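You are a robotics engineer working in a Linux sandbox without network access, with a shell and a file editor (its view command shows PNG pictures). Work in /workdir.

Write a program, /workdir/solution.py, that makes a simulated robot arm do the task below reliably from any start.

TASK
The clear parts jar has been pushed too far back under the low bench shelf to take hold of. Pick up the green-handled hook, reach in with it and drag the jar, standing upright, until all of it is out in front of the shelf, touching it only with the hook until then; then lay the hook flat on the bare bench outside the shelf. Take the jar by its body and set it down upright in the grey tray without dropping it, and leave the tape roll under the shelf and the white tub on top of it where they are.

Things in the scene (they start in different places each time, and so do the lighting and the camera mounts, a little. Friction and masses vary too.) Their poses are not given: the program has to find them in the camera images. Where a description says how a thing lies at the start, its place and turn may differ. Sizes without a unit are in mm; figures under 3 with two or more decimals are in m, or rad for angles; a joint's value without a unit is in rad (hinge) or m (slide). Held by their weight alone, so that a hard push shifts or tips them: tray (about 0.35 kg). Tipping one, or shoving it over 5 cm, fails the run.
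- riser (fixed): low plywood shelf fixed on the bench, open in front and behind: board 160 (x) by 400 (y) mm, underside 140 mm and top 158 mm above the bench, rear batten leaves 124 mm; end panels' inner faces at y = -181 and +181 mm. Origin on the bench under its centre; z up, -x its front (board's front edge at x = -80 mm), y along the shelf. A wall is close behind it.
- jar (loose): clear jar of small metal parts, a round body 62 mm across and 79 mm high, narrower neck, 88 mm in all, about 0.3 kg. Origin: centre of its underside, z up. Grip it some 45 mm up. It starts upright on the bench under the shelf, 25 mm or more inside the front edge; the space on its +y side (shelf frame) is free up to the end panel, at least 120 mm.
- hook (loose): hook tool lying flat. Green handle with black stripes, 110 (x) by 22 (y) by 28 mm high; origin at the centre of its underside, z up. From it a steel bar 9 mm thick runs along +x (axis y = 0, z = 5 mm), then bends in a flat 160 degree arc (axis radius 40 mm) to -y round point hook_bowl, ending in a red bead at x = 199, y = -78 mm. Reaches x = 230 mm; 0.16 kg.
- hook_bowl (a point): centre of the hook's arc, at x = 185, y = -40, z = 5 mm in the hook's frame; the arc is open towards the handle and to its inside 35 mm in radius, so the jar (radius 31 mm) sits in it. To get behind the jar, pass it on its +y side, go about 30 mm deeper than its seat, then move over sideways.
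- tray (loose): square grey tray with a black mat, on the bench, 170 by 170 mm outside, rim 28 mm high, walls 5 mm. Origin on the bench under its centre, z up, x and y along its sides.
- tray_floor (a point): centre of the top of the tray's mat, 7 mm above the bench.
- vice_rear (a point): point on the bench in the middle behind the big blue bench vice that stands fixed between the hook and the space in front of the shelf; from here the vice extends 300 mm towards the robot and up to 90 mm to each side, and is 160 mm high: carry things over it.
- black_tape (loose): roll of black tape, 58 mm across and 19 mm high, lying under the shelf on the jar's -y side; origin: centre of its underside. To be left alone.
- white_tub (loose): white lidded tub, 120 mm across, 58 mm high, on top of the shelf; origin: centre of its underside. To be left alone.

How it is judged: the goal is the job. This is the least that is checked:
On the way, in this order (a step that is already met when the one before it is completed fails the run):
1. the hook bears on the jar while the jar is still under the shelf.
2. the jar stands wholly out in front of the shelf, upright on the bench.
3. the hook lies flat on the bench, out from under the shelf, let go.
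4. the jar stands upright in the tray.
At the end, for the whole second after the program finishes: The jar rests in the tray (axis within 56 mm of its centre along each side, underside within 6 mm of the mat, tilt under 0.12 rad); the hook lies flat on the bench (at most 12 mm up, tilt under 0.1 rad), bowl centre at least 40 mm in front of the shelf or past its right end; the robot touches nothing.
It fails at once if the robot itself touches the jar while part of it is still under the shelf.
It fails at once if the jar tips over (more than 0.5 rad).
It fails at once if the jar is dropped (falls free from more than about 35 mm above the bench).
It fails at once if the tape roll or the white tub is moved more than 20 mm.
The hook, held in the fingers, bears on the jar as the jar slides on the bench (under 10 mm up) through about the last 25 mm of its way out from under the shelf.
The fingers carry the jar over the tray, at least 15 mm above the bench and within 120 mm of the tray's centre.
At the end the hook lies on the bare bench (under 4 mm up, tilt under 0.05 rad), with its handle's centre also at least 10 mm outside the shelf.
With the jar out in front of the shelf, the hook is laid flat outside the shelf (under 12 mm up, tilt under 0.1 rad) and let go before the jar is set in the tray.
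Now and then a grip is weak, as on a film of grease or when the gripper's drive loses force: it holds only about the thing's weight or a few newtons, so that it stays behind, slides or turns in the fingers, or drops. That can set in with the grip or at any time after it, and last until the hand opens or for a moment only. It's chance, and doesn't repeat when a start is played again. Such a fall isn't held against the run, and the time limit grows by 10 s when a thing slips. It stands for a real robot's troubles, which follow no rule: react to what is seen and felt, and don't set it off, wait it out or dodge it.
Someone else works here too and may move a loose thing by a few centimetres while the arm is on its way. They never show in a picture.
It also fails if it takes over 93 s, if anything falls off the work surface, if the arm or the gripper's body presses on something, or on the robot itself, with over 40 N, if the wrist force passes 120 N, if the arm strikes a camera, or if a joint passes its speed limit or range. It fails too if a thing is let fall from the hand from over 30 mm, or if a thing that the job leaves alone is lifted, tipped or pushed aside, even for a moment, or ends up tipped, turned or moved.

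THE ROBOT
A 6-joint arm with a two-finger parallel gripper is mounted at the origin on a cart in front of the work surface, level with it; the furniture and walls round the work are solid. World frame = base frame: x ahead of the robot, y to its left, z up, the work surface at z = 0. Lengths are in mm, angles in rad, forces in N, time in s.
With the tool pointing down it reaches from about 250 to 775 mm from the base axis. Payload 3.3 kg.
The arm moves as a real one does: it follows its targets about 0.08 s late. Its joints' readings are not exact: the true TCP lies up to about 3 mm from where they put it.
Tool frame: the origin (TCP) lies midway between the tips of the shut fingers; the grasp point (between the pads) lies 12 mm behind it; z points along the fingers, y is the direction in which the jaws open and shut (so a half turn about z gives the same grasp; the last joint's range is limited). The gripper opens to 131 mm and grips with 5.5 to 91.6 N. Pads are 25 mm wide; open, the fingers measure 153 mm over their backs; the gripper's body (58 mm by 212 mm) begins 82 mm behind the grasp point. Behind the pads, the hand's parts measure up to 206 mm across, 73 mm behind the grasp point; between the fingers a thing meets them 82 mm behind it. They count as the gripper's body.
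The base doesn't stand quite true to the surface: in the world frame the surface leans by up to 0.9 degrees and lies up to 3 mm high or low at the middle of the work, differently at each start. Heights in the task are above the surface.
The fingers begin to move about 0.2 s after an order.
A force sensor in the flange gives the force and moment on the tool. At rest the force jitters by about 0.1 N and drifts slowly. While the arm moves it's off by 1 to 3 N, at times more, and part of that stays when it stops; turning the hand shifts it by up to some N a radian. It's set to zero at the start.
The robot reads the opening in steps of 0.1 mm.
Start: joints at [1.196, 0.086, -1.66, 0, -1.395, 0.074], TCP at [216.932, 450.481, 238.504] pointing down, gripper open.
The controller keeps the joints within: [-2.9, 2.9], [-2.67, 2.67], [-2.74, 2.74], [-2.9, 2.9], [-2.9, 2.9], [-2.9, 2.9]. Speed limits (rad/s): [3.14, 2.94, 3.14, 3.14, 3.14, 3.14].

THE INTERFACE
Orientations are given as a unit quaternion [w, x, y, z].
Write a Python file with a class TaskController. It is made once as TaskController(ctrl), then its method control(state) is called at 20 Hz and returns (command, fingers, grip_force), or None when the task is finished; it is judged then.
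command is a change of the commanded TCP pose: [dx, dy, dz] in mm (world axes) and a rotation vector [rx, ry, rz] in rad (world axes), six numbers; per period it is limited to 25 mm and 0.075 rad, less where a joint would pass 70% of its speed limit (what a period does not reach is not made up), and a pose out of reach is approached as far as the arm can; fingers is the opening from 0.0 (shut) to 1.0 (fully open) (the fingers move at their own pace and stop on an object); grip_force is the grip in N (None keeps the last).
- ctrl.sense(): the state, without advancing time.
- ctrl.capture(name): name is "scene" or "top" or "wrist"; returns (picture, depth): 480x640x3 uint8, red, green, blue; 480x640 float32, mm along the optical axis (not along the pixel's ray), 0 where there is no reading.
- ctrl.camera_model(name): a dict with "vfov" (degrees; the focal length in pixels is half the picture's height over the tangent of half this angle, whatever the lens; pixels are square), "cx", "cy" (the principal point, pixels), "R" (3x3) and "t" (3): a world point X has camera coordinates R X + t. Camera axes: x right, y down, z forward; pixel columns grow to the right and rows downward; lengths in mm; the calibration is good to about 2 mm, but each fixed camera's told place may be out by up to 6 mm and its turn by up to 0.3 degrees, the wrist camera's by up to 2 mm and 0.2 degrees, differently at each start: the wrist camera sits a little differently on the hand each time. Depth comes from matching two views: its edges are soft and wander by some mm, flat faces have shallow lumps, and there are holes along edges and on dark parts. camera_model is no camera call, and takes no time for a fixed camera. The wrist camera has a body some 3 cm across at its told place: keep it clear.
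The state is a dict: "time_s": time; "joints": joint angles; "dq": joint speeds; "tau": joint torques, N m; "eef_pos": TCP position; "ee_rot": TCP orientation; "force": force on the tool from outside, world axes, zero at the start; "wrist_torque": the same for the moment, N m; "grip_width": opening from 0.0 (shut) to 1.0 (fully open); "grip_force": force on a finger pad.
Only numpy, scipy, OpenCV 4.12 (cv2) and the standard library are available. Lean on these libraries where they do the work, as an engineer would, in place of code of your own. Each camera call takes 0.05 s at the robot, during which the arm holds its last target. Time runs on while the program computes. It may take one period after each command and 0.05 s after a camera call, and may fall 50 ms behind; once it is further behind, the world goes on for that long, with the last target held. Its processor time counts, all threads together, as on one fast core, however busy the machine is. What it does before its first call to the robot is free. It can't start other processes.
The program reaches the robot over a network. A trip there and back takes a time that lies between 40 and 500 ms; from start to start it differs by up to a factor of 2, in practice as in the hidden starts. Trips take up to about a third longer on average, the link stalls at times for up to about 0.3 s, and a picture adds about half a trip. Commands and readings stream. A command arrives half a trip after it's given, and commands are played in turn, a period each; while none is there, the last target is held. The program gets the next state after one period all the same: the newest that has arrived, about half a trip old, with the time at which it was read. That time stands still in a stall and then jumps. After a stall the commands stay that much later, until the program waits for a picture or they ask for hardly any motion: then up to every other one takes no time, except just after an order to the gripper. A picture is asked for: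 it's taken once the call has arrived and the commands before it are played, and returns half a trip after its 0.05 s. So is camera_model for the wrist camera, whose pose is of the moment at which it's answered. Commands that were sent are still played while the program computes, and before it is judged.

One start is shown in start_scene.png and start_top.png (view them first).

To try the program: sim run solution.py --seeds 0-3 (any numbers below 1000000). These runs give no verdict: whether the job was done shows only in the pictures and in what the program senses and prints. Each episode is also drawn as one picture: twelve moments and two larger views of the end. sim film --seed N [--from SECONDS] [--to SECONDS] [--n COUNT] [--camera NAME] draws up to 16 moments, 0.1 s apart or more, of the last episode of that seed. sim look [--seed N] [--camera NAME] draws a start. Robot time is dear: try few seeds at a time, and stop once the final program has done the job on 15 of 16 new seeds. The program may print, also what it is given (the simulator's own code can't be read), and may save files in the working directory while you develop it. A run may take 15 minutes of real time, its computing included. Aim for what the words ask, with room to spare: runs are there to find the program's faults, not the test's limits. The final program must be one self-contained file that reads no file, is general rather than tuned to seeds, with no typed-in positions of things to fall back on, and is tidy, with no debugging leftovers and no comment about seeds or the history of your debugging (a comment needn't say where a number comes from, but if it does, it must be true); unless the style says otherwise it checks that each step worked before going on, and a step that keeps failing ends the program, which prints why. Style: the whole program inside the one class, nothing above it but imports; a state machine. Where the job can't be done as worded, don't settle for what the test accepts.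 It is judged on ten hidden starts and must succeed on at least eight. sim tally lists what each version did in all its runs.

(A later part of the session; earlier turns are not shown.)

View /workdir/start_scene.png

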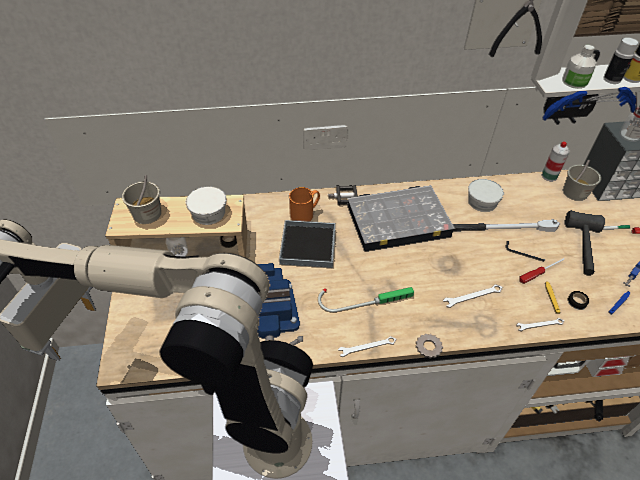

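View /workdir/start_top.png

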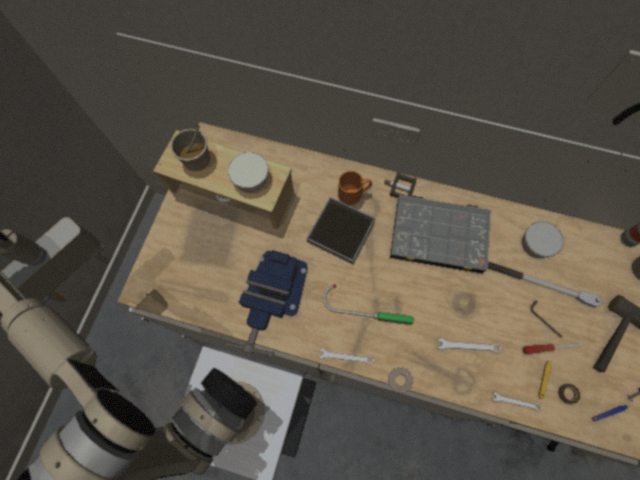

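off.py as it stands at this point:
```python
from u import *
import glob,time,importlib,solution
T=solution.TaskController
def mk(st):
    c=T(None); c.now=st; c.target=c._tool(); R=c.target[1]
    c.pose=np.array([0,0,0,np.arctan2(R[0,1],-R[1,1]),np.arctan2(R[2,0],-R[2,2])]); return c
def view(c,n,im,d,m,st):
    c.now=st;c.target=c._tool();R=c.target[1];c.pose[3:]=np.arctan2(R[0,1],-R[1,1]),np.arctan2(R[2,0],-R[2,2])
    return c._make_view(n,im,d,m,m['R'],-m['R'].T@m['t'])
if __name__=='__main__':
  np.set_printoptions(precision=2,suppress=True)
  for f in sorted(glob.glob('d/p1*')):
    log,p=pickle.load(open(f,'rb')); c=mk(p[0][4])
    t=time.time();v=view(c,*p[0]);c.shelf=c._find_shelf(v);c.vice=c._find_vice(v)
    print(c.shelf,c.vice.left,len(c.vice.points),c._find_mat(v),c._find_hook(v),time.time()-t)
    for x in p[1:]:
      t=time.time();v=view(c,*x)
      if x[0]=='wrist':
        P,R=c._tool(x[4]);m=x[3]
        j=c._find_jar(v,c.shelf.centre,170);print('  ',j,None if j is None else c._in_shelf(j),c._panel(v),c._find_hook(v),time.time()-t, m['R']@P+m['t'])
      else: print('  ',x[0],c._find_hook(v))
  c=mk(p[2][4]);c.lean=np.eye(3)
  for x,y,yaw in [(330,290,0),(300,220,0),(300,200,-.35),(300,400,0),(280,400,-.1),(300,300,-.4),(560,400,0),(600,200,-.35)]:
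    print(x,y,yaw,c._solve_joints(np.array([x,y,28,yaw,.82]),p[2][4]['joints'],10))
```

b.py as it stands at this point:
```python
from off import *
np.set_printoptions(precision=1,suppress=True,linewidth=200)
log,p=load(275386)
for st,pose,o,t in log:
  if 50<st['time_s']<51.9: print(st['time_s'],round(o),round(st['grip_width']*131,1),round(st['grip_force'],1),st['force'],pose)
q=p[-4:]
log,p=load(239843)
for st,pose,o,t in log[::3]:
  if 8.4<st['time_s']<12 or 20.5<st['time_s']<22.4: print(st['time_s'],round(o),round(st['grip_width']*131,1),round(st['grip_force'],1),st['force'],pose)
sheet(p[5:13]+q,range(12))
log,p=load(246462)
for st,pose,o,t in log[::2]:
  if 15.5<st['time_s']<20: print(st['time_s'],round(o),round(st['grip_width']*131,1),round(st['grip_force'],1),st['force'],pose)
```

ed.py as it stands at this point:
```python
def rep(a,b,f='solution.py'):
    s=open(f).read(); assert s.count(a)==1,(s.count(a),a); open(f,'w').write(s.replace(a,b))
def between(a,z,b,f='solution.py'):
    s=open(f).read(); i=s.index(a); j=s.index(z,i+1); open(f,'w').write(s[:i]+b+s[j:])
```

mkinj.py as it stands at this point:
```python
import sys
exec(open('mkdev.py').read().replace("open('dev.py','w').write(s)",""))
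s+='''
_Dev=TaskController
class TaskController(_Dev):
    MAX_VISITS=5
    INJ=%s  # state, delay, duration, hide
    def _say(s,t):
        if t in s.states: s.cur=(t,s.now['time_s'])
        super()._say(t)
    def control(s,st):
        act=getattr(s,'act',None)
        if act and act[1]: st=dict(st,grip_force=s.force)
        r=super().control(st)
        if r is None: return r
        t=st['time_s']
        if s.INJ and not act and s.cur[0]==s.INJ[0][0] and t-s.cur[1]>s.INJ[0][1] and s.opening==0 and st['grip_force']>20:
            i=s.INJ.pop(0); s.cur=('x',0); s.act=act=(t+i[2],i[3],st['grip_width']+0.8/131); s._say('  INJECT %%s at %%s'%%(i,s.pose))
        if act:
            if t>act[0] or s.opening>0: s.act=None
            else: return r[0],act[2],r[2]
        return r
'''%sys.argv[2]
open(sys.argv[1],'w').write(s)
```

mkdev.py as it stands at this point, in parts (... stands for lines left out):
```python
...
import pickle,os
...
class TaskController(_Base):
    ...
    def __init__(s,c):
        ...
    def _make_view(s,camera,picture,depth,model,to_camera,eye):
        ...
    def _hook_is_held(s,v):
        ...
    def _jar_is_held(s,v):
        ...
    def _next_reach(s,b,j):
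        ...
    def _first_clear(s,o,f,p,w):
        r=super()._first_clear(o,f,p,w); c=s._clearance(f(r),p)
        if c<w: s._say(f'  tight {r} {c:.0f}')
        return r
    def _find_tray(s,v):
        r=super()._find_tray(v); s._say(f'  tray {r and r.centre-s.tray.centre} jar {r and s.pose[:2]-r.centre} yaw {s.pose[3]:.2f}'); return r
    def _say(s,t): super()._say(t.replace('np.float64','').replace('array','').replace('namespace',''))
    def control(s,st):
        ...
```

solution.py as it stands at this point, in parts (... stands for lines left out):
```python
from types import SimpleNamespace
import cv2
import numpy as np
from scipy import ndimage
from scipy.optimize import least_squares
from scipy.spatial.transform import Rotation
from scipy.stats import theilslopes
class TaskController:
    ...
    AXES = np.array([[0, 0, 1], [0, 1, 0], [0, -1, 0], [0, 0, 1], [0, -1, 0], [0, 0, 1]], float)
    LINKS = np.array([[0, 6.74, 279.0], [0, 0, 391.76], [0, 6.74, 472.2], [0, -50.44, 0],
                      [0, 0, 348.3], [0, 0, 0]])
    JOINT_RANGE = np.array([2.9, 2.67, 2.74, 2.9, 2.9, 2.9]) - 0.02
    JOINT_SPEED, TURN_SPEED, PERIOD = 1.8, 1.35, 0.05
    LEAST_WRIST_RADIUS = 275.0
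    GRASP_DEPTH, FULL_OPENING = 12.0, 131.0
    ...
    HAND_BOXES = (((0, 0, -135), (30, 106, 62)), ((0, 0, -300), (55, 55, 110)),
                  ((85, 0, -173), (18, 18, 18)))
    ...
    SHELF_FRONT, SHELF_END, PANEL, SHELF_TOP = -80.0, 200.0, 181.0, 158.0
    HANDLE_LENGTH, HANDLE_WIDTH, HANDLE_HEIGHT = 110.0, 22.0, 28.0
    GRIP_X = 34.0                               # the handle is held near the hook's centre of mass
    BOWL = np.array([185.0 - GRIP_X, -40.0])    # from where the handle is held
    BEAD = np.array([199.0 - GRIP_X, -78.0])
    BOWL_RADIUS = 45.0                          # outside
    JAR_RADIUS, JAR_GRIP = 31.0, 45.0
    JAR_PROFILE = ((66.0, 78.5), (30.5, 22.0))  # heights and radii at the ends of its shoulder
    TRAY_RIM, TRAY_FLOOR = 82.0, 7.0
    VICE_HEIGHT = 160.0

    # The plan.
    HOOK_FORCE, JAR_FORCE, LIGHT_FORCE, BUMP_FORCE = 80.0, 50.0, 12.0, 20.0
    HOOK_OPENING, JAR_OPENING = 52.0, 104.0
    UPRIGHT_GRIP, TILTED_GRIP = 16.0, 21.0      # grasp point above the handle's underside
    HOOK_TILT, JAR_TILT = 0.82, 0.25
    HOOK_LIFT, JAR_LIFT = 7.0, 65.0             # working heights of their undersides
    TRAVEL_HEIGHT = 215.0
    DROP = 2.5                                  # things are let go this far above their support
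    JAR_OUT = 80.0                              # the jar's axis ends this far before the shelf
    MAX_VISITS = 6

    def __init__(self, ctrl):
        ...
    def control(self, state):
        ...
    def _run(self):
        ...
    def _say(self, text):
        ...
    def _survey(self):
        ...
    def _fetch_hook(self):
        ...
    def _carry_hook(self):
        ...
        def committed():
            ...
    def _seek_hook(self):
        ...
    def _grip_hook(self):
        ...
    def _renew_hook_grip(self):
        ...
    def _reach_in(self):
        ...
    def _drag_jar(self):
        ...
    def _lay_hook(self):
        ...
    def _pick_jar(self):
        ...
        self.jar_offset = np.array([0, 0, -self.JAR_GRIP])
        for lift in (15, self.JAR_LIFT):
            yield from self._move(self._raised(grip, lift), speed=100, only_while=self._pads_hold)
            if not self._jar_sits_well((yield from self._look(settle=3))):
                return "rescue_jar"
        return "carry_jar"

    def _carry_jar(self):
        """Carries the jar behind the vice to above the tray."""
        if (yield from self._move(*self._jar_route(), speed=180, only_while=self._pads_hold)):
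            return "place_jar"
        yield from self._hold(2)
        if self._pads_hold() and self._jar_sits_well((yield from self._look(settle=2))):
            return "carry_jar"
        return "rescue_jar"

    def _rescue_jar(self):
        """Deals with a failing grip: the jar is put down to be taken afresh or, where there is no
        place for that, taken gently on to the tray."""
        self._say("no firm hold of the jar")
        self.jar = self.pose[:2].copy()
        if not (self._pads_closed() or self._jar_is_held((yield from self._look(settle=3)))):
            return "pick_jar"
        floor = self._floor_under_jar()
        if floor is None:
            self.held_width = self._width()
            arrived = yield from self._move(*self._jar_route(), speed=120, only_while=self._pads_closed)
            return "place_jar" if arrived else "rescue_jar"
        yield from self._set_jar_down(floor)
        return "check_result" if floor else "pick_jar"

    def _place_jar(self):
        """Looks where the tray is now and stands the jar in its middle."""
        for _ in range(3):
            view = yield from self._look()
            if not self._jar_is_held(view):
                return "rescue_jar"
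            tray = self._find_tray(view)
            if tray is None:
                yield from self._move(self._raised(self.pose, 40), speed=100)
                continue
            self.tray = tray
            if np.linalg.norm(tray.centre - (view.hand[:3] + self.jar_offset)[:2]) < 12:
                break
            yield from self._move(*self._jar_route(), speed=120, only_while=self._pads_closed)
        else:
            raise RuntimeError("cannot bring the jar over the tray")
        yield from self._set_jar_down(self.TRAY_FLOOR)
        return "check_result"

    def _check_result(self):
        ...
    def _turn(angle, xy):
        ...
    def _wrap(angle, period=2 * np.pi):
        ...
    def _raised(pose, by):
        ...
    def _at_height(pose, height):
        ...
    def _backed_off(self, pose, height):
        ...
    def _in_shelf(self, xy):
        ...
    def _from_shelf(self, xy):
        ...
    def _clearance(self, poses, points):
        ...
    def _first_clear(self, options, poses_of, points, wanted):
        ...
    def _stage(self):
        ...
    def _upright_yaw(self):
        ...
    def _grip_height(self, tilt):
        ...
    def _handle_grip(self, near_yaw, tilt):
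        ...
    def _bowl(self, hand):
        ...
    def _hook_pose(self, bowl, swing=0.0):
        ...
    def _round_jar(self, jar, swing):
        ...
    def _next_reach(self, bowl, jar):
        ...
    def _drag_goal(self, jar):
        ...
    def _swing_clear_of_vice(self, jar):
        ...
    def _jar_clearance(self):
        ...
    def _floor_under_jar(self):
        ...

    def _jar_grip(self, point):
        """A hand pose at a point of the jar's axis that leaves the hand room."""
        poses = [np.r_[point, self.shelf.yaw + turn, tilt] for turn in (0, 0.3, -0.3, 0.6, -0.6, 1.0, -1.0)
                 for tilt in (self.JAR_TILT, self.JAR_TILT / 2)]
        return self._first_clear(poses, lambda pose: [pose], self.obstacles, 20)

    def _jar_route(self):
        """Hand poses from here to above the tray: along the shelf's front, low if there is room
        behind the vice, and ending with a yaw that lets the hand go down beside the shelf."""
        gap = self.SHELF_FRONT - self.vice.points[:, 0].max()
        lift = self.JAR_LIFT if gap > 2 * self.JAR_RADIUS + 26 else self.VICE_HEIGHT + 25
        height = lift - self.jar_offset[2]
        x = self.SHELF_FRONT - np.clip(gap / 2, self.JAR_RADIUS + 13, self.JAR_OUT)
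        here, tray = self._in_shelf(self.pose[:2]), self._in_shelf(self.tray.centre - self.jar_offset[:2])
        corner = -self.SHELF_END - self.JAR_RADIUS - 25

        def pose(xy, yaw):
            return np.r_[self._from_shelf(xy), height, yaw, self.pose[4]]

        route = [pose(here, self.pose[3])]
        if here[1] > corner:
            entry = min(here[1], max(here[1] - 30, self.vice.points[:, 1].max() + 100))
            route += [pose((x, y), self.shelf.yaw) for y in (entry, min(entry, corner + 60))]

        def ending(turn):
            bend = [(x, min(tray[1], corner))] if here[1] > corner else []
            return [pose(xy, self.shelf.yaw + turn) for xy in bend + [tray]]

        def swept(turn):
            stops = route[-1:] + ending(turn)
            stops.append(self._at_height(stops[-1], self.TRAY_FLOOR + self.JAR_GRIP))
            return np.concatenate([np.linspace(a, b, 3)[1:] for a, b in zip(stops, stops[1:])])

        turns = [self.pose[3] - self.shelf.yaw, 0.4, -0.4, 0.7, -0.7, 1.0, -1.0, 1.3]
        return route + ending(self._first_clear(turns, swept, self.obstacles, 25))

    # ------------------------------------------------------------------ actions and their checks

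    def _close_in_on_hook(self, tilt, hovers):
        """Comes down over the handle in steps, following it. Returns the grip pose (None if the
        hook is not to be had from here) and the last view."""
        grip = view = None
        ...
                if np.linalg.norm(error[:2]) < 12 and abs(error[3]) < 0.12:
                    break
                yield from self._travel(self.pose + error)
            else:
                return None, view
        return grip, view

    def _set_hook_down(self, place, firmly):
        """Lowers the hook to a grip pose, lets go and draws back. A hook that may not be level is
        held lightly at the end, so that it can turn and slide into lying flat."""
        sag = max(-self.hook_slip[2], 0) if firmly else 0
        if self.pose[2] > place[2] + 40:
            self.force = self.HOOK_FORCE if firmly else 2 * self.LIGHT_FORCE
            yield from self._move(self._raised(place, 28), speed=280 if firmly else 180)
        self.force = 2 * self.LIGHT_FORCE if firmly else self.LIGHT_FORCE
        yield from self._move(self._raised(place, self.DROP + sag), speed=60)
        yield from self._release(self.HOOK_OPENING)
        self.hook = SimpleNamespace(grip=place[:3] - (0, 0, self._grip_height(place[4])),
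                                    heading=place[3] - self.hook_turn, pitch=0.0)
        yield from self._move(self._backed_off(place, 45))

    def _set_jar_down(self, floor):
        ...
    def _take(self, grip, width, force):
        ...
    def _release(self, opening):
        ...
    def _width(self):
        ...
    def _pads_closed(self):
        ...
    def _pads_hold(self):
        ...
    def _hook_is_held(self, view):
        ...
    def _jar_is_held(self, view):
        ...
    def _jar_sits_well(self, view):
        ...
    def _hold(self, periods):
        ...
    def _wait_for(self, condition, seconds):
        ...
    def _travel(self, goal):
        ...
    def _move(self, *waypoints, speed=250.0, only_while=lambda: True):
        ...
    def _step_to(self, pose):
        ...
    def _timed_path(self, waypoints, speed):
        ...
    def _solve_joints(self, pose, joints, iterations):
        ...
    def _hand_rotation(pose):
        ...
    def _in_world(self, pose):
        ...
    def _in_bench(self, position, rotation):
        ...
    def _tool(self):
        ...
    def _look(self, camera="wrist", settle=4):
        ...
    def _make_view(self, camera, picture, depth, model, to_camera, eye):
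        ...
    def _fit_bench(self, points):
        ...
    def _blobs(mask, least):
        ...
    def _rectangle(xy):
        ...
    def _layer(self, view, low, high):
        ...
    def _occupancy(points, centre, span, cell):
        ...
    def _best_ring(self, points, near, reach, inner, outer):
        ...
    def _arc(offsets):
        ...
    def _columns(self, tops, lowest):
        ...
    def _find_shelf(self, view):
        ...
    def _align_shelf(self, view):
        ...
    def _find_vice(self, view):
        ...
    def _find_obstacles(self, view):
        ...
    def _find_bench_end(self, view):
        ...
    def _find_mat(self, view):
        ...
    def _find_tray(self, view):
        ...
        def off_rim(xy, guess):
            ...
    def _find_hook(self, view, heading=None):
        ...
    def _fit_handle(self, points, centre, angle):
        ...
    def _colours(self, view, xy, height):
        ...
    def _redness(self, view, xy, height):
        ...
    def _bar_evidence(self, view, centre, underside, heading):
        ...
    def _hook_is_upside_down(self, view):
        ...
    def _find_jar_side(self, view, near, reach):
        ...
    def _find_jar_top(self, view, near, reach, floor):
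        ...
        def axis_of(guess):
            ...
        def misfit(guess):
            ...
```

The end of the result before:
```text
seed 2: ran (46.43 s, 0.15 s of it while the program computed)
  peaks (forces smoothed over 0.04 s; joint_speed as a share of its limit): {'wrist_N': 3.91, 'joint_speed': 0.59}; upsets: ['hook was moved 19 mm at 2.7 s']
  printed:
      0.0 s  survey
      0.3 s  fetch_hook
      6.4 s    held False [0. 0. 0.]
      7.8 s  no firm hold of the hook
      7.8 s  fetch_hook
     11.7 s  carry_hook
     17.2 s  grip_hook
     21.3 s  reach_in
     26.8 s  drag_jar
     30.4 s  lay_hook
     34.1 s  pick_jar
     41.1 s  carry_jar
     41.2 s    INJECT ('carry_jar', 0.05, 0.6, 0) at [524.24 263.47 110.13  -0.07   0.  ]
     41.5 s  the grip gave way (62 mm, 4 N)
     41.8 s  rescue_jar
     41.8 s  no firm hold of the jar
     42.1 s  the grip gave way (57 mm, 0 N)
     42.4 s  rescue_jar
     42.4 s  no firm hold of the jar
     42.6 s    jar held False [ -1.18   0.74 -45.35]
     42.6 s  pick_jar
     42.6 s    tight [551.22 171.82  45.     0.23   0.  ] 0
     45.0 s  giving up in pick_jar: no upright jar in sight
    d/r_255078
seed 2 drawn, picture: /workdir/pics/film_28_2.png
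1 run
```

```bash
cd /workdir; sim film --seed 2 --from 41.3 --to 42.4 --n 12 --camera wrist; cp pics/part_*_2.png m.png; cat > b.py <<'E'
from off import *
np.set_printoptions(precision=1,suppress=True,linewidth=200)
log,p=load(255078)
for st,pose,o,t in log:
  if 5.5<st['time_s']<6.9: print(st['time_s'],round(o),round(st['grip_width']*131,1),round(st['grip_force'],1),st['force'],pose)
E
python3 b.py
```

View /workdir/m.png

```text
picture: /workdir/pics/part_3_2.png
5.5167 0 29.1 0.0 [-1.8 -0.2  0.4] [ 428.3 -278.2   16.2   -1.     0. ]
5.5667 0 26.0 0.0 [-1.7 -0.4  0.1] [ 428.3 -278.2   16.2   -1.     0. ]
5.6167 0 23.0 0.0 [-1.9 -0.4  0.3] [ 428.3 -278.2   16.2   -1.     0. ]
5.6667 0 21.6 80.0 [-1.9 -0.4 -1.3] [ 428.3 -278.2   16.9   -1.     0. ]
5.7083 0 21.6 80.0 [-1.6 -0.4 -0.9] [ 428.3 -278.2   19.4   -1.     0. ]
5.7583 0 21.6 80.0 [-1.8 -0.3 -1. ] [ 428.3 -278.2   23.7   -1.     0. ]
5.8083 0 21.6 80.0 [-1.9 -0.2 -1.1] [ 428.3 -278.2   28.7   -1.     0. ]
5.8667 0 21.6 80.0 [-2.2 -0.8 -1.7] [ 428.3 -278.2   33.7   -1.     0. ]
5.9167 0 21.6 80.0 [-2.  -0.8 -2.3] [ 428.3 -278.2   38.    -1.     0. ]
5.9667 0 21.6 80.0 [-2.3  0.  -2.8] [ 428.3 -278.2   40.5   -1.     0. ]
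6.0083 0 21.6 80.0 [-2.7 -0.1 -2.9] [ 428.3 -278.2   41.2   -1.     0. ]
6.0667 0 21.6 80.0 [-3.4  0.1 -1. ] [ 428.3 -278.2   41.2   -1.     0. ]
6.1083 0 21.6 80.0 [-2.3 -0.1 -1.1] [ 428.3 -278.2   41.2   -1.     0. ]
6.1667 0 21.6 80.0 [-2.  -0.3  0.1] [ 428.3 -278.2   41.2   -1.     0. ]
6.2167 0 21.9 29.4 [-1.5 -0.7 -0.2] [ 428.3 -278.2   41.2   -1.     0. ]
6.2583 0 21.9 20.9 [-1.1 -0.9 -0.5] [ 428.3 -278.2   41.1   -1.     0. ]
6.45 0 21.9 12.0 [-1.8 -0.6 -1.1] [ 428.3 -278.2   39.6   -1.     0. ]
6.5 0 21.9 12.0 [-1.9 -0.8 -1.7] [ 428.3 -278.2   37.1   -1.     0. ]
6.55 0 21.9 12.0 [-1.3 -0.5 -1.2] [ 428.3 -278.2   34.1   -1.     0. ]
6.5917 0 21.9 12.0 [-1.7 -0.6 -0.9] [ 428.3 -278.2   31.1   -1.     0. ]
6.6417 0 21.9 12.0 [-3.2  0.  -1.2] [ 428.3 -278.2   28.1   -1.     0. ]
6.7 0 21.9 12.0 [-1.3 -0.  -1.5] [ 428.3 -278.2   25.1   -1.     0. ]
6.7417 0 21.9 12.0 [-0.5 -0.4 -1.1] [ 428.3 -278.2   22.2   -1.     0. ]
6.8 0 21.9 12.0 [-0.4  0.1 -1.3] [ 428.3 -278.2   20.    -1.     0. ]
6.8417 0 21.9 12.0 [-1.1 -0.1 -0.8] [ 428.3 -278.2   18.9   -1.     0. ]
```

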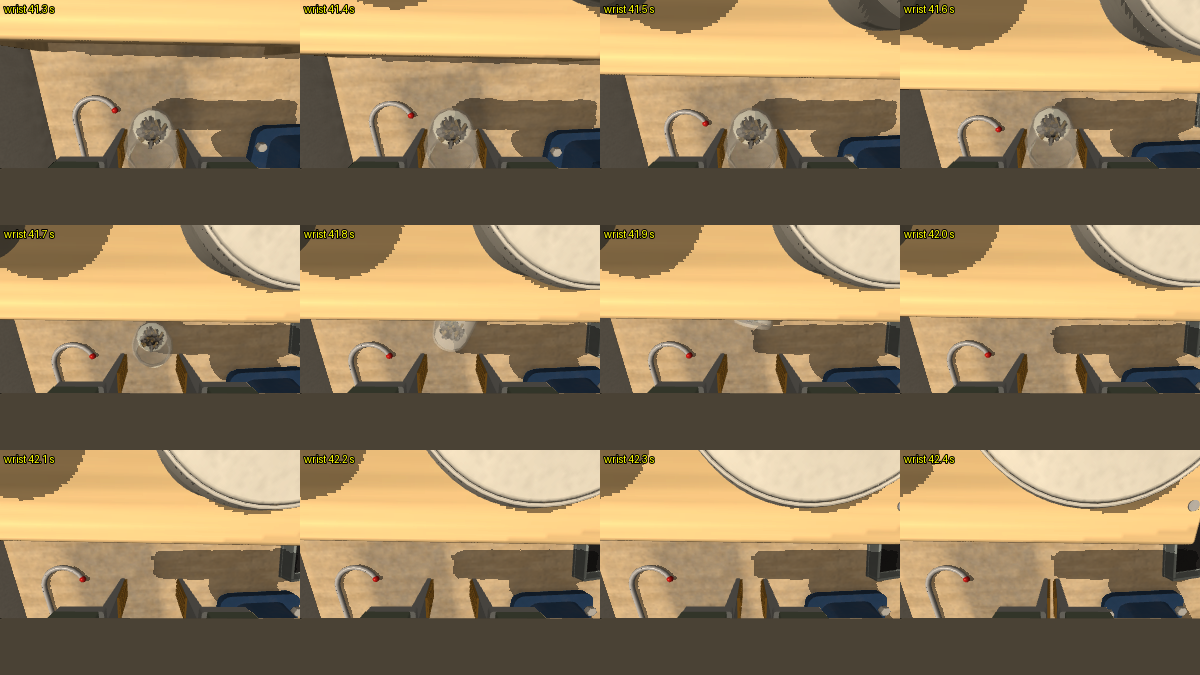

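```bash
cd /workdir; cat > b.py <<'E'
from off import *
np.set_printoptions(precision=0,suppress=True,linewidth=220)
log,p=pickle.load(open('d/p1_255570.pkl','rb'));c=mk(p[0][4]);v=view(c,*p[0])
v=view(c,*p[6]);q=c._layer(v,5,170)
for x in range(450,510,5): print(x,np.array([q[(abs(q[:,0]-x)<2.5)&(abs(q[:,1]-y)<5),2].max(initial=0) for y in range(-70,100,10)]))
c.shelf=c._find_shelf(view(c,*p[0]));c.vice=c._find_vice(view(c,*p[0]));print(c._from_shelf(c.vice.points[:,:2]).max(0))
E
python3 b.py
python3 - <<'E'
from ed import *
rep("HOOK_LIFT, JAR_LIFT = 7.0, 65.0","HOOK_LIFT, JAR_LIFT = 7.0, 42.0")
between("    def _carry_jar","    def _rescue_jar",'''    def _carry_jar(self):
        """Carries the jar along the shelf and then over the tray, checking the grip after each leg."""
        for leg in (0, 1):
            arrived = yield from self._move(*self._jar_route()[leg], speed=160, only_while=self._pads_hold)
            yield from self._hold(2)
            if not (self._pads_hold() and self._jar_sits_well((yield from self._look(settle=2)))):
                return "rescue_jar"
            if not arrived:
                return "carry_jar"
        return "place_jar"

''')
rep("""            arrived = yield from self._move(*self._jar_route(), speed=120, only_while=self._pads_closed)
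""","""            along, over = self._jar_route()
            arrived = yield from self._move(*along, *over, speed=120, only_while=self._pads_closed)
""")
rep("""            yield from self._move(*self._jar_route(), speed=120, only_while=self._pads_closed)
""","""            yield from self._move(*self._jar_route()[1], speed=120, only_while=self._pads_closed)
""")
between("    def _jar_route","    # ---",'''    def _jar_route(self):
        """Two legs of hand poses from here to above the tray. The first runs along the shelf's
        front, as low as the room behind the vice allows, since a jar that slips out higher up
        topples. The second ends with a yaw that lets the hand go down beside the shelf."""
        gap = self.SHELF_FRONT - self.vice.points[:, 0].max()
        x = self.SHELF_FRONT - np.clip(gap / 2, self.JAR_RADIUS + 13, self.JAR_OUT)
        here, tray = self._in_shelf(self.pose[:2]), self._in_shelf(self.tray.centre - self.jar_offset[:2])
        corner = -self.SHELF_END - self.JAR_RADIUS - 25
        entry = min(here[1], max(here[1] - 30, self.vice.points[:, 1].max() + 100))
        passage = np.linspace((x, entry), (x, min(entry, corner + 90)), 4) if here[1] > corner else []
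        bend = [(x, min(tray[1], corner))] if here[1] > corner else []

        def poses(spots, lift, turn=0.0):
            return [np.r_[self._from_shelf(xy), lift - self.jar_offset[2], self.shelf.yaw + turn, self.pose[4]]
                    for xy in spots]

        lifts = [self.JAR_LIFT, self.JAR_LIFT + 12, self.JAR_LIFT + 25, self.VICE_HEIGHT + 25]
        if gap < 2 * self.JAR_RADIUS + 22 and here[1] > corner:
            lifts = lifts[-1:]
        lift = self._first_clear(lifts, lambda option: poses(passage, option), self.obstacles, 12)
        present = self.pose[3] - self.shelf.yaw
        along = poses([here], lift, present) + poses(passage, lift)

        def swept(turn):
            stops = along[-1:] + poses(bend + [tray], lift, turn) + poses([tray], self.TRAY_FLOOR, turn)
            return np.concatenate([np.linspace(a, b, 3)[1:] for a, b in zip(stops, stops[1:])])

        turn = self._first_clear([present, 0.4, -0.4, 0.7, -0.7, 1.0, -1.0, 1.3], swept, self.obstacles, 22)
        return along, poses(bend + [tray], lift, turn)

''')
rep("""    def _find_tray(s,v):""","""    def _jar_route(s):
        a,b=super()._jar_route(); s._say(f'  route lift {b[-1][2]:.0f} gap {-80-s.vice.points[:,0].max():.0f} clear {s._clearance(a,s.obstacles):.0f} {s._clearance(b,s.obstacles):.0f}'); return a,b
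    def _find_tray(s,v):""",'mkdev.py')
E
rm -rf d/r_*; python3 mkinj.py i1.py "[('carry_jar',0.05,0.15,0),('carry_jar',0.6,0.15,0)]"; sim run i1.py --seeds 2 | grep -v " held True\|    jar \["; python3 mkdev.py;  sim run dev.py --seeds 12 | grep -v " held True\|    jar \["
```

```text
450 [  0.   0.   0.   0.   0.   0. 133. 133. 134. 133. 132. 103. 101.  26.  27.  25.   0.]
455 [  0.   0.   0.   0.   0. 105. 132. 133. 133. 133. 131. 102. 101.  25.  27.  15.   0.]
460 [ 19.  23.  17. 100. 103. 104. 128. 128. 128. 131. 126. 102. 100.  18.  18.  13.   0.]
465 [17. 18. 19. 21. 37. 38. 39. 98. 38. 39. 39. 98. 18. 18. 18.  9.  0.]
470 [16. 18. 17. 18. 18. 17. 19. 18. 18. 19. 19. 19. 17. 17. 16.  0.  0.]
475 [16. 17. 17. 17. 18. 17. 18. 17. 18. 17. 17. 17. 17. 17. 17.  0.  0.]
480 [14. 17. 17. 18. 18. 17. 18. 17. 16. 17. 17. 17. 18. 17. 13.  0.  0.]
485 [ 0.  0.  0.  0.  5.  6.  9.  0.  6. 12. 15.  8.  6.  0.  0.  0.  0.]
490 [0. 0. 0. 0. 0. 0. 0. 0. 0. 0. 0. 0. 0. 0. 0. 0. 0.]
495 [0. 0. 0. 0. 0. 0. 0. 0. 0. 0. 0. 0. 0. 0. 0. 0. 0.]
500 [0. 0. 0. 0. 0. 0. 0. 0. 0. 0. 0. 0. 0. 0. 0. 0. 0.]
505 [0. 0. 0. 0. 0. 0. 0. 0. 0. 0. 0. 0. 0. 0. 0. 0. 0.]
[490.  90.]
seed 2: ran (63.23 s, 0.53 s of it while the program computed)
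  peaks (forces smoothed over 0.04 s; joint_speed as a share of its limit): {'wrist_N': 112.35, 'joint_speed': 0.59}; upsets: ['hook was moved 19 mm at 2.7 s']
  printed:
      0.0 s  survey
      0.3 s  fetch_hook
      6.0 s  the grip gave way (22 mm, 5 N)
      6.5 s    held False [0. 0. 0.]
      6.8 s  bumped into something
      8.1 s  no firm hold of the hook
      8.1 s  fetch_hook
     11.9 s  carry_hook
     17.5 s  grip_hook
     21.5 s  reach_in
     27.0 s  drag_jar
     30.3 s  lay_hook
     33.9 s  pick_jar
     40.4 s  carry_jar
     40.4 s    route lift 88 gap 130 clear 41 41
     40.5 s    INJECT ('carry_jar', 0.05, 0.15, 0) at [543.04 262.83  87.55  -0.07   0.25]
     40.8 s  the grip gave way (61 mm, 1 N)
     41.1 s  rescue_jar
     41.1 s  no firm hold of the jar
     42.3 s  pick_jar
     47.3 s  carry_jar
     47.3 s    route lift 87 gap 130 clear 40 40
     47.9 s    INJECT ('carry_jar', 0.6, 0.15, 0) at [547.67 128.14  87.46  -0.07   0.25]
     48.2 s  the grip gave way (61 mm, 3 N)
     48.5 s  rescue_jar
     48.5 s  no firm hold of the jar
     49.8 s  pick_jar
     55.0 s  carry_jar
     55.0 s    route lift 87 gap 130 clear 38 50
     55.6 s    route lift 87 gap 130 clear 38 50
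     58.0 s  place_jar
     58.4 s    tray [-13.2  -3.4] jar [14.19  2.57] yaw -0.07
     58.4 s    route lift 87 gap 130 clear 55 59
     59.0 s    tray [-0.02 -0.2 ] jar [ 1.03 -0.29] yaw -0.07
     60.7 s  check_result
     61.8 s    tray [-0.15  0.03] jar [ 1.1  -0.33] yaw -0.07
     61.8 s  done: the jar stands in the tray and the hook lies on the bench
    d/r_255078
seed 2 drawn, picture: /workdir/pics/film_29_2.png
1 run
seed 12: ran (52.77 s, 0.33 s of it while the program computed)
  peaks (forces smoothed over 0.04 s; joint_speed as a share of its limit): {'wrist_N': 23.19, 'joint_speed': 0.58}
  printed:
      0.0 s  survey
      0.2 s  fetch_hook
      6.3 s  the grip gave way (22 mm, 12 N)
      6.8 s    held False [-0.94 -1.06 -5.21]
      8.3 s  no firm hold of the hook
      8.3 s  fetch_hook
     12.2 s  carry_hook
     18.9 s  grip_hook
     25.0 s  reach_in
     30.5 s  drag_jar
     33.6 s  lay_hook
     37.2 s  pick_jar
     43.7 s  carry_jar
     43.7 s    tight 0.0 19
     43.7 s    route lift 87 gap 88 clear 19 31
     45.3 s    tight 0.0 20
     45.3 s    route lift 88 gap 88 clear 20 31
     48.2 s  place_jar
     48.5 s    tray [-6.93 -1.46] jar [7.95 0.62] yaw -0.06
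     50.2 s  check_result
     51.4 s    tray [0.28 0.59] jar [7.54 0.1 ] yaw -0.06
     51.4 s  done: the jar stands in the tray and the hook lies on the bench
    d/r_283847
seed 12 drawn, picture: /workdir/pics/film_30_12.png
1 run
```

```bash
cd /workdir; cat > b.py <<'E'
from off import *
np.set_printoptions(precision=1,suppress=True,linewidth=200)
for n,a,b in((255078,5.6,7.8),(283847,6,7.9)):
 log,p=load(n)
 for st,pose,o,t in log:
  if a<st['time_s']<b: print(st['time_s'],round(o),round(st['grip_width']*131,1),round(st['grip_force'],1),st['force'],pose[2].round(1),st['eef_pos'][2].round(1))
log,p=load(255078);sheet(p,[2,3,4,5],z=True)
E
python3 b.py
```

View /workdir/m.png

```text
5.625 0 25.7 0.0 [-1.9 -0.3  0. ] 16.2 3.0
5.675 0 22.8 0.0 [-2.  -0.2 -0.1] 16.2 3.0
5.725 0 21.6 80.0 [-1.9 -0.2  0.9] 16.9 3.0
5.7667 0 21.6 80.0 [-2.4  0.1  5.4] 19.4 3.0
5.8167 0 21.6 80.0 [-2.3  0.3  5.6] 23.7 3.0
5.8667 0 21.6 80.0 [-2.4  0.3  5.7] 28.7 3.0
5.9167 0 21.9 25.3 [-1.9 -0.5  2.2] 33.7 2.9
5.9667 0 21.9 5.2 [-1.7 -0.3  0.5] 37.2 2.9
6.0167 0 21.9 3.6 [-1.1 -0.6 -0.8] 39.8 2.9
6.075 0 21.9 3.4 [-2.1 -0.4 -0.9] 41.5 4.3
6.1167 0 21.9 3.4 [-2.7 -0.1 -2. ] 42.4 7.1
6.175 0 21.9 3.4 [-2.6  0.5 -0.5] 42.4 13.2
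6.225 0 21.9 3.4 [-2.3 -0.  -0. ] 42.4 19.1
6.2667 0 21.8 3.4 [-1.9 -1.9  0.3] 42.4 23.3
6.325 0 8.2 0.0 [-1.7 -0.4  0.6] 42.4 27.3
6.3667 0 3.4 0.0 [-1.9  0.3  0.5] 42.3 28.9
6.5583 0 0.5 0.0 [-2.1 -0.3 -0.4] 40.8 29.4
6.6 0 0.5 0.0 [-2.5 -0.6 -0.4] 38.3 29.4
6.65 0 0.5 0.0 [-2.2 -0.4 -0.5] 35.3 29.4
6.7083 0 0.5 0.0 [-1.4 -0.3 -0.1] 32.3 29.1
6.7583 0 0.5 0.0 [-1.8  0.1  0.4] 29.3 27.8
6.8 0 0.5 0.0 [-1.   0.3  0.2] 26.3 25.8
6.85 0 0.5 55.1 [-20.1  20.3 110.6] 26.3 24.7
6.9 0 0.5 45.7 [-15.7  13.1  92.2] 29.3 24.8
6.9583 0 0.5 58.0 [-19.8  17.8 116.4] 32.3 24.7
7.0083 0 0.5 50.8 [-17.6  14.  102. ] 35.3 24.7
7.05 0 0.5 48.8 [-17.6  13.2  97.9] 38.3 24.7
7.1083 0 0.5 26.8 [-11.6   6.3  54. ] 40.8 25.0
7.15 52 0.5 10.3 [-6.3  1.8 21.1] 40.8 25.1
7.2 52 0.5 0.5 [-1.2 -1.3  1.1] 40.8 25.3
7.25 52 0.5 0.0 [-2.6 -0.3  0. ] 40.8 25.9
7.3 52 0.5 0.0 [-2.  -0.2  0.5] 40.8 26.5
7.35 52 0.5 0.0 [-2.3  0.  -0.1] 40.8 26.7
7.4 52 0.5 0.0 [-2.  -0.1 -0.1] 40.8 26.5
7.45 52 4.3 0.0 [-1.9 -0.3 -0.3] 40.8 26.3
7.5083 52 15.0 0.0 [-1.8 -0.2 -0.5] 40.8 26.2
7.5583 52 25.8 0.0 [-2.  -0.4 -0. ] 40.8 26.3
7.6 52 35.2 0.0 [-2.  -0.3  0.1] 40.8 26.5
7.6583 52 46.6 0.0 [-1.7 -0.3 -0.1] 41.3 26.7
7.7 52 49.7 0.0 [-1.9 -0.1 -0.4] 43.1 26.7
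7.7583 52 51.3 0.0 [-2.2 -0.6 -0.5] 46.8 26.9
7.7917 52 51.7 0.0 [-2.  -0.2 -0.5] 51.6 27.0
6.0083 0 23.0 0.1 [0.5 0.7 0.2] 16.1 8.9
6.0583 0 21.6 80.0 [0.6 1.1 0.4] 16.8 8.9
6.1083 0 21.6 80.0 [0.9 1.1 0.4] 19.3 8.9
6.1583 0 21.6 80.0 [0.8 1.3 0.5] 23.6 8.9
6.2083 0 21.6 80.0 [ 0.4  1.6 -1.9] 28.6 9.0
6.2583 0 21.6 80.0 [ 0.2  1.6 -2.3] 33.6 9.9
6.3167 0 21.9 12.5 [ 0.6  0.7 -2.9] 37.0 12.8
6.3583 0 21.9 8.9 [ 1.1  1.3 -2.2] 39.6 16.3
6.4 0 21.5 80.0 [ 0.5  1.1 -2.2] 41.3 20.8
6.4583 0 21.5 80.0 [ 1.1  0.9 -1.6] 42.2 27.5
6.5167 0 21.5 80.0 [ 0.5  0.7 -0.5] 42.2 32.9
6.5583 0 21.5 80.0 [-0.   0.8 -0.8] 42.2 35.5
6.6083 0 21.5 80.0 [ 1.   1.4 -0.9] 42.2 37.0
6.6583 0 21.5 80.0 [ 0.7  1.1 -1.4] 42.2 37.3
6.7083 0 21.5 80.0 [ 0.7  0.9 -1.2] 41.8 37.3
6.9 0 21.5 80.0 [ 0.7  1.3 -1.4] 40.3 37.3
6.9583 0 21.9 12.0 [ 1.   1.3 -1.2] 37.7 37.3
7.0 0 21.9 12.0 [ 0.8  1.2 -1.2] 34.7 37.3
7.025 0 21.9 12.0 [ 1.   1.2 -0.6] 31.7 37.2
7.025 0 21.9 12.0 [ 1.   1.2 -0.6] 28.7 37.2
7.15 0 21.9 12.0 [-0.1  0.8 -1.4] 25.7 33.7
7.2 0 21.9 12.0 [-0.1  1.1 -0.3] 22.8 31.3
7.25 0 21.9 12.0 [0.3 0.5 0.1] 20.3 28.9
7.3 0 21.9 12.0 [ 0.4  0.4 -0.3] 18.9 25.8
7.35 0 21.9 12.0 [ 1.3  0.9 -0.4] 18.6 22.2
7.4 52 21.9 12.0 [ 1.1  1.  -0.5] 18.6 18.5
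7.45 52 21.9 12.0 [ 1.   0.6 -1.1] 18.6 15.3
7.5 52 21.9 12.0 [ 1.8  3.3 23.5] 18.6 13.9
7.5417 52 21.9 12.0 [-1.8  6.5 22.6] 18.6 13.9
7.6 52 21.9 12.0 [-1.8  6.4 22.9] 18.6 13.9
7.65 52 21.9 12.0 [-1.7  6.6 22.7] 18.6 13.9
7.7 52 22.3 0.0 [ 3.4 -1.   2.8] 18.6 13.8
7.75 52 28.3 0.0 [0.6 1.3 0.4] 18.6 13.3
7.8 52 38.1 0.0 [0.5 1.7 0.1] 18.6 13.0
7.8583 52 47.7 0.0 [0.6 1.  0.3] 19.0 12.8
```

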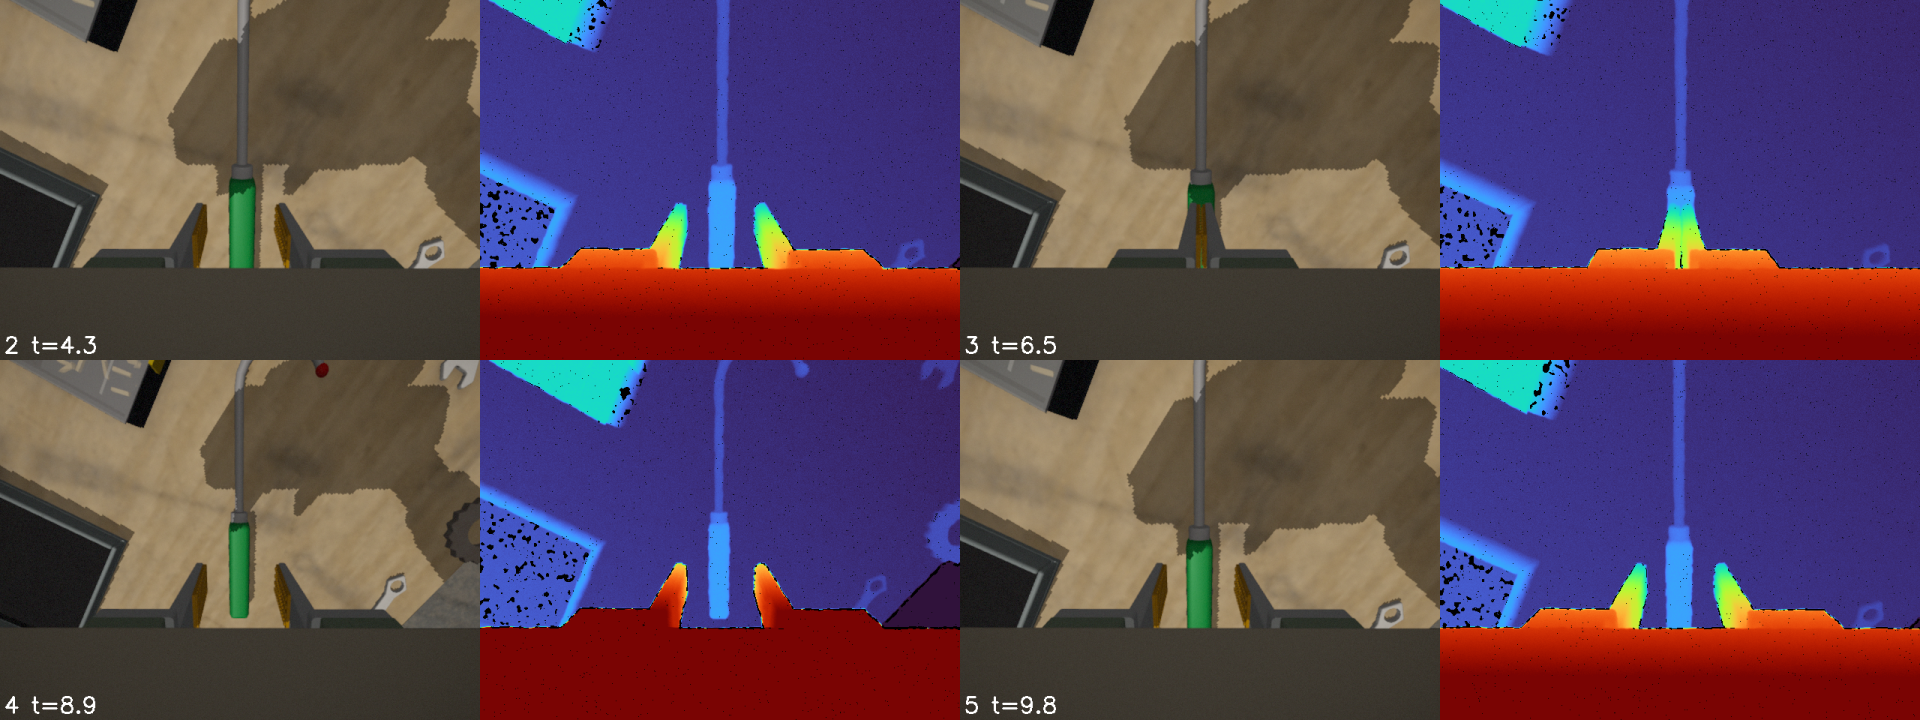

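```bash
cd /workdir; python3 - <<'E'
from ed import *
between("    def _set_hook_down","    def _take",'''    def _lower(self, height, speed):
        """Lowers what is held. Never goes down with empty fingers: they would press on what fell."""
        if self._pads_closed() and height < self.pose[2]:
            yield from self._move(self._at_height(self.pose, height), speed=speed, only_while=self._pads_closed)

    def _set_hook_down(self, place, firmly):
        """Lowers the hook to the grip pose below it, lets go and draws back. A hook that may not
        be level is held lightly at the end, so that it can turn and slide into lying flat."""
        sag = max(-self.hook_slip[2], 0) if firmly else 0
        if self.pose[2] > place[2] + 45:
            self.force = self.HOOK_FORCE if firmly else 2 * self.LIGHT_FORCE
            yield from self._lower(place[2] + 32, 280 if firmly else 180)
        self.force = 2 * self.LIGHT_FORCE if firmly else self.LIGHT_FORCE
        yield from self._lower(place[2] + self.DROP + sag, 60)
        yield from self._release(self.HOOK_OPENING)
        self.hook = SimpleNamespace(grip=place[:3] - (0, 0, self._grip_height(place[4])),
                                    heading=place[3] - self.hook_turn, pitch=0.0)
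        yield from self._move(self._backed_off(self.pose, max(place[2] + 45 - self.pose[2], 0)))

    def _set_jar_down(self, floor):
        """Lowers the jar onto a floor, lightly held at the end so that it cannot be pressed down."""
        self.force, self.held_width = 2 * self.LIGHT_FORCE, self._width()
        yield from self._lower(floor + 15 - self.jar_offset[2], 120)
        if self._jar_is_held((yield from self._look(settle=2))):
            self.force, self.held_width = self.LIGHT_FORCE, self._width()
            yield from self._lower(floor + self.DROP - self.jar_offset[2], 45)
            yield from self._hold(2)
        yield from self._release(self.JAR_OPENING)
        self.jar = self.pose[:2].copy()

''')
E
sed -n '/def _survey/,/# ---.*geometry/p' solution.py
```

```text
    def _survey(self):
        """Finds the shelf, the vice, the tray and the hook from above."""
        model = self.ctrl.camera_model("wrist")
        self.target = position, rotation = self._tool()
        self.hand_eye = dict(model, R=model["R"] @ rotation, t=model["R"] @ position + model["t"])
        self.pose = np.array([0, 0, 0, np.arctan2(rotation[1, 0], rotation[0, 0]), 0])
        view = yield from self._look("top", settle=0)
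        self.shelf = self._find_shelf(view)
        self.vice = self.shelf and self._find_vice(view)
        self.tray = self._find_mat(view)
        self.hook = self._find_hook(view)
        missing = [name for name in ("shelf", "vice", "tray", "hook") if getattr(self, name) is None]
        if missing:
            self._say("not seen: " + ", ".join(missing))
            return "survey"
        self.obstacles = self._find_obstacles(view)
        self.bench_end = self._find_bench_end(view)
        return "fetch_hook"

    def _fetch_hook(self):
        """Takes the hook from wherever it lies, with the hand upright."""
        self.opening = self.HOOK_OPENING
        yield from self._travel(self._backed_off(self._handle_grip(self._upright_yaw(), 0.0), 90))
        grip, _ = yield from self._close_in_on_hook(0.0, (90, 35))
        if grip is None:
            return "seek_hook"
        self.hook_turn = np.pi if np.cos(grip[3] - self.hook.heading) < 0 else 0.0
        if (yield from self._take(grip, self.HANDLE_WIDTH, self.HOOK_FORCE)):
            yield from self._move(self._raised(grip, 25), speed=100, only_while=self._pads_hold)
            if self._hook_is_held((yield from self._look())):
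                self.hook_source = grip
                return "carry_hook"
            yield from self._set_hook_down(grip, firmly=False)
        else:
            yield from self._release(self.HOOK_OPENING)
        self._say("no firm hold of the hook")
        return "fetch_hook"

    def _carry_hook(self):
        """Carries the hook over the vice and lays it down pointing at the shelf. If the grip
        weakens, it goes back down where it came from, or on if it has reached the vice."""
        place = self._stage() + (0, 0, 0, self.hook_turn, 0)
        high = max(self.TRAVEL_HEIGHT, self.pose[2])
        up, over = self._at_height(self.pose, high), self._at_height(place, high)
        via = up + 0.35 * (over - up)
        via[0] = min(via[0], place[0] + 20)     # keeps the bowl away from the things on the shelf

        def committed():
            return self.pose[1] > self.vice.centre[1] - 200 and self.pose[2] > high - 10

        arrived = yield from self._move(up, via, over, speed=330,
                                        only_while=lambda: self._pads_closed() if committed() else self._pads_hold())
        yield from self._hold(2)
        held = self._pads_hold() and self._hook_is_held((yield from self._look(settle=2)))
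        if held and not arrived:
            return "carry_hook"
        if self._width() < self.HANDLE_WIDTH / 2:
            self._say("the hook has fallen")
            return "seek_hook"
        onwards = committed()
        if not onwards:
            place = self.hook_source
        if not arrived:
            yield from self._move(self._at_height(place, self.pose[2]), speed=200)
        yield from self._set_hook_down(place, firmly=held and abs(self.hook.pitch) < 0.03)
        return "grip_hook" if onwards else "fetch_hook"

    def _seek_hook(self):
        """Looks for a hook that is not where it was expected, moving the arm aside if need be."""
        self.opening = self.HOOK_OPENING
        yield from self._travel(np.r_[self.pose[:2], self.TRAVEL_HEIGHT, self.pose[3], 0])
        for camera in ("wrist", "top", "scene"):
            hook = self._find_hook((yield from self._look(camera)))
            if hook is not None:
                self.hook = hook
                return "fetch_hook"
        aside = self.vice.centre + (0, -350 if self.pose[1] > self.vice.centre[1] else 350)
        yield from self._travel(np.r_[aside, self.TRAVEL_HEIGHT, np.arctan2(aside[1], aside[0]), 0])
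        return "seek_hook"

    def _grip_hook(self):
        """Takes the hook, lying before the shelf, with the hand tilted."""
        self.hook_turn = 0.0
        hover = self._backed_off(self._handle_grip(self.shelf.yaw, self.HOOK_TILT), 45)
        # Turn first, then tilt: tilting straight away from the base would lock the wrist.
        turned = [np.r_[self.pose[:3], hover[3], self.pose[4]]] if abs(hover[3] - self.pose[3]) > 0.3 else []
        yield from self._move(*turned, hover)
        grip, view = yield from self._close_in_on_hook(self.HOOK_TILT, (45,))
        if grip is None:
            return "seek_hook"
        if self._hook_is_upside_down(view):
            raise RuntimeError("the hook lies upside down")
        if (yield from self._take(grip, self.HANDLE_WIDTH, self.HOOK_FORCE)):
            yield from self._move(self._raised(grip, self.HOOK_LIFT), speed=60)
            if self._hook_is_held((yield from self._look())):
                return "lay_hook" if self.jar_is_out else "reach_in"
        return "renew_hook_grip"

    def _renew_hook_grip(self):
        """Puts the hook down where it is, so as to take it afresh."""
        self._say("no firm hold of the hook")
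        yield from self._set_hook_down(self._at_height(self.pose, self.TILTED_GRIP), firmly=False)
        return "grip_hook"

    def _reach_in(self):
        """Passes the jar on its +y side and brings the bowl round behind it, in short steps with
        a fresh look at jar and handle before each."""
        for _ in range(14):
            view = yield from self._look(settle=3)
            if not self._hook_is_held(view):
                return "renew_hook_grip"
            self._align_shelf(view)
            bowl = self._in_shelf(self._bowl(view.hand))
            self.jar = self._find_jar_side(view, self._from_shelf((-40, 0)), 150)
            if self.jar is None:
                path = [self._hook_pose((self.SHELF_FRONT - self.BOWL_RADIUS - 10, 0))]
                if bowl[0] > self.SHELF_FRONT - self.BOWL_RADIUS:
                    raise RuntimeError("lost sight of the jar")
            else:
                jar = self._in_shelf(self.jar)
                self.swing = self._swing_clear_of_vice(jar)
                if -15 < bowl[0] - jar[0] < 60 and abs(bowl[1] - jar[1]) < 10:
                    return "drag_jar"
                path = self._next_reach(bowl, jar)
            if not (yield from self._move(*path, speed=130, only_while=self._pads_hold)):
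                return "renew_hook_grip"
        raise RuntimeError("cannot get the hook behind the jar")

    def _drag_jar(self):
        """Draws the jar out in one steady pull and checks that it came."""
        jar = self._in_shelf(self.jar)
        seat, out = (self._hook_pose(p, self.swing) for p in (jar, self._drag_goal(jar) - (5, 0)))
        yield from self._move(seat, out, speed=70, only_while=self._pads_hold)
        view = yield from self._look()
        self.jar = self._find_jar_side(view, self._from_shelf(jar - (80, 0)), 150)
        self.jar_is_out = self.jar is not None and self._jar_clearance() > self.JAR_OUT - self.JAR_RADIUS - 20
        if not self._hook_is_held(view):
            return "renew_hook_grip"
        return "lay_hook" if self.jar_is_out else "reach_in"

    def _lay_hook(self):
        """Takes the bowl off the jar and lays the hook down beside it."""
        jar, bowl = self._in_shelf(self.jar), self._in_shelf(self._bowl(self.pose))
        *way, beside = self._round_jar(jar, self.swing)
        if bowl[1] > jar[1] + 12:
            way = [p for p in way if p[1] > bowl[1]]
        # Near the end of the bench the handle is swung inwards.
        overhang = self._hook_pose(beside, self.swing)[1] - (self.bench_end - 65)
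        swing = self.swing + np.clip(overhang / self.BOWL[0], 0, 0.3)
        path = [self._hook_pose(p, self.swing) for p in way] + [self._hook_pose(beside, swing)]
        if not (yield from self._move(*path, speed=110, only_while=self._pads_hold)):
            return "renew_hook_grip"
        held = self._hook_is_held((yield from self._look(settle=3)))
        yield from self._set_hook_down(self._at_height(self.pose, self.TILTED_GRIP), firmly=held)
        view = yield from self._look()
        hook = self._find_hook(view, self.hook.heading)
        if hook is None:
            return "seek_hook"
        self.hook = hook
        jar = self._find_jar_side(view, self.jar, 90)
        self.jar = self.jar if jar is None else jar
        bowl = self._in_shelf(hook.grip[:2] + self._turn(hook.heading, self.BOWL))
        outside = bowl[0] + self.BOWL_RADIUS < self.SHELF_FRONT - 8
        return "pick_jar" if outside and hook.grip[2] < 3 and abs(hook.pitch) < 0.04 else "grip_hook"

    def _pick_jar(self):
        """Takes the jar by its body and lifts it."""
        hover = self._at_height(self._jar_grip(np.r_[self.jar, self.JAR_GRIP]), 140)
        yield from self._move(self._at_height(self.pose, max(self.pose[2], 120)))
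        self.opening = self.JAR_OPENING
        yield from self._travel(hover)
        for height in (140, 230):
            yield from self._move(self._at_height(hover, height))
            view = yield from self._look()
            self._align_shelf(view)
            jar = self._find_jar_top(view, self.jar, height, 0)
            if jar is not None:
                break
        else:
            raise RuntimeError("no upright jar in sight")
        self.jar = jar.base[:2]
        if self._jar_clearance() < 10:
            self._say("the jar is too close to the shelf")
            self.jar_is_out = False
            return "grip_hook"
        grip = self._jar_grip(jar.base + self.JAR_GRIP * jar.axis)
        if np.linalg.norm((grip - hover)[:2]) > 12 or abs(grip - hover)[3:].max() > 0.01:
            yield from self._move(self._at_height(grip, self.pose[2]))
        if not (yield from self._move(grip, speed=120)):
            return "pick_jar"
        jar = self._find_jar_top((yield from self._look()), self.jar, 40, 0)
        if jar is None:
            return "pick_jar"
        grip[:3] = jar.base + self.JAR_GRIP * jar.axis
        if not (yield from self._take(grip, 2 * self.JAR_RADIUS, self.JAR_FORCE)):
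            self._say("no firm hold of the jar")
            yield from self._release(self.JAR_OPENING)
            return "pick_jar"
        self.jar_offset = np.array([0, 0, -self.JAR_GRIP])
        for lift in (15, self.JAR_LIFT):
            yield from self._move(self._raised(grip, lift), speed=100, only_while=self._pads_hold)
            if not self._jar_sits_well((yield from self._look(settle=3))):
                return "rescue_jar"
        return "carry_jar"

    def _carry_jar(self):
        """Carries the jar along the shelf and then over the tray, checking the grip after each leg."""
        for leg in (0, 1):
            arrived = yield from self._move(*self._jar_route()[leg], speed=160, only_while=self._pads_hold)
            yield from self._hold(2)
            if not (self._pads_hold() and self._jar_sits_well((yield from self._look(settle=2)))):
                return "rescue_jar"
            if not arrived:
                return "carry_jar"
        return "place_jar"

    def _rescue_jar(self):
        """Deals with a failing grip: the jar is put down to be taken afresh or, where there is no
        place for that, taken gently on to the tray."""
        self._say("no firm hold of the jar")
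        self.jar = self.pose[:2].copy()
        if not (self._pads_closed() or self._jar_is_held((yield from self._look(settle=3)))):
            return "pick_jar"
        floor = self._floor_under_jar()
        if floor is None:
            self.held_width = self._width()
            along, over = self._jar_route()
            arrived = yield from self._move(*along, *over, speed=120, only_while=self._pads_closed)
            return "place_jar" if arrived else "rescue_jar"
        yield from self._set_jar_down(floor)
        return "check_result" if floor else "pick_jar"

    def _place_jar(self):
        """Looks where the tray is now and stands the jar in its middle."""
        for _ in range(3):
            view = yield from self._look()
            if not self._jar_is_held(view):
                return "rescue_jar"
            tray = self._find_tray(view)
            if tray is None:
                yield from self._move(self._raised(self.pose, 40), speed=100)
                continue
            self.tray = tray
            if np.linalg.norm(tray.centre - (view.hand[:3] + self.jar_offset)[:2]) < 12:
                break
            yield from self._move(*self._jar_route()[1], speed=120, only_while=self._pads_closed)
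        else:
            raise RuntimeError("cannot bring the jar over the tray")
        yield from self._set_jar_down(self.TRAY_FLOOR)
        return "check_result"

    def _check_result(self):
        """Draws the hand clear and checks that the jar stands well inside the tray."""
        yield from self._move(self._at_height(self.pose, 160), speed=180)
        view = yield from self._look()
        self.tray = self._find_tray(view) or self.tray
        jar = self._find_jar_top(view, self.jar, 120, self.TRAY_FLOOR)
        if jar is not None:
            self.jar = jar.base[:2]
            inside = abs(self._turn(-self.tray.yaw, self.jar - self.tray.centre)).max() < 40
            if inside and abs(jar.base[2] - self.TRAY_FLOOR) < 5 and jar.axis[2] > np.cos(0.1):
                return "done"
        return "pick_jar"

    # ------------------------------------------------------------------ geometry and plans
```

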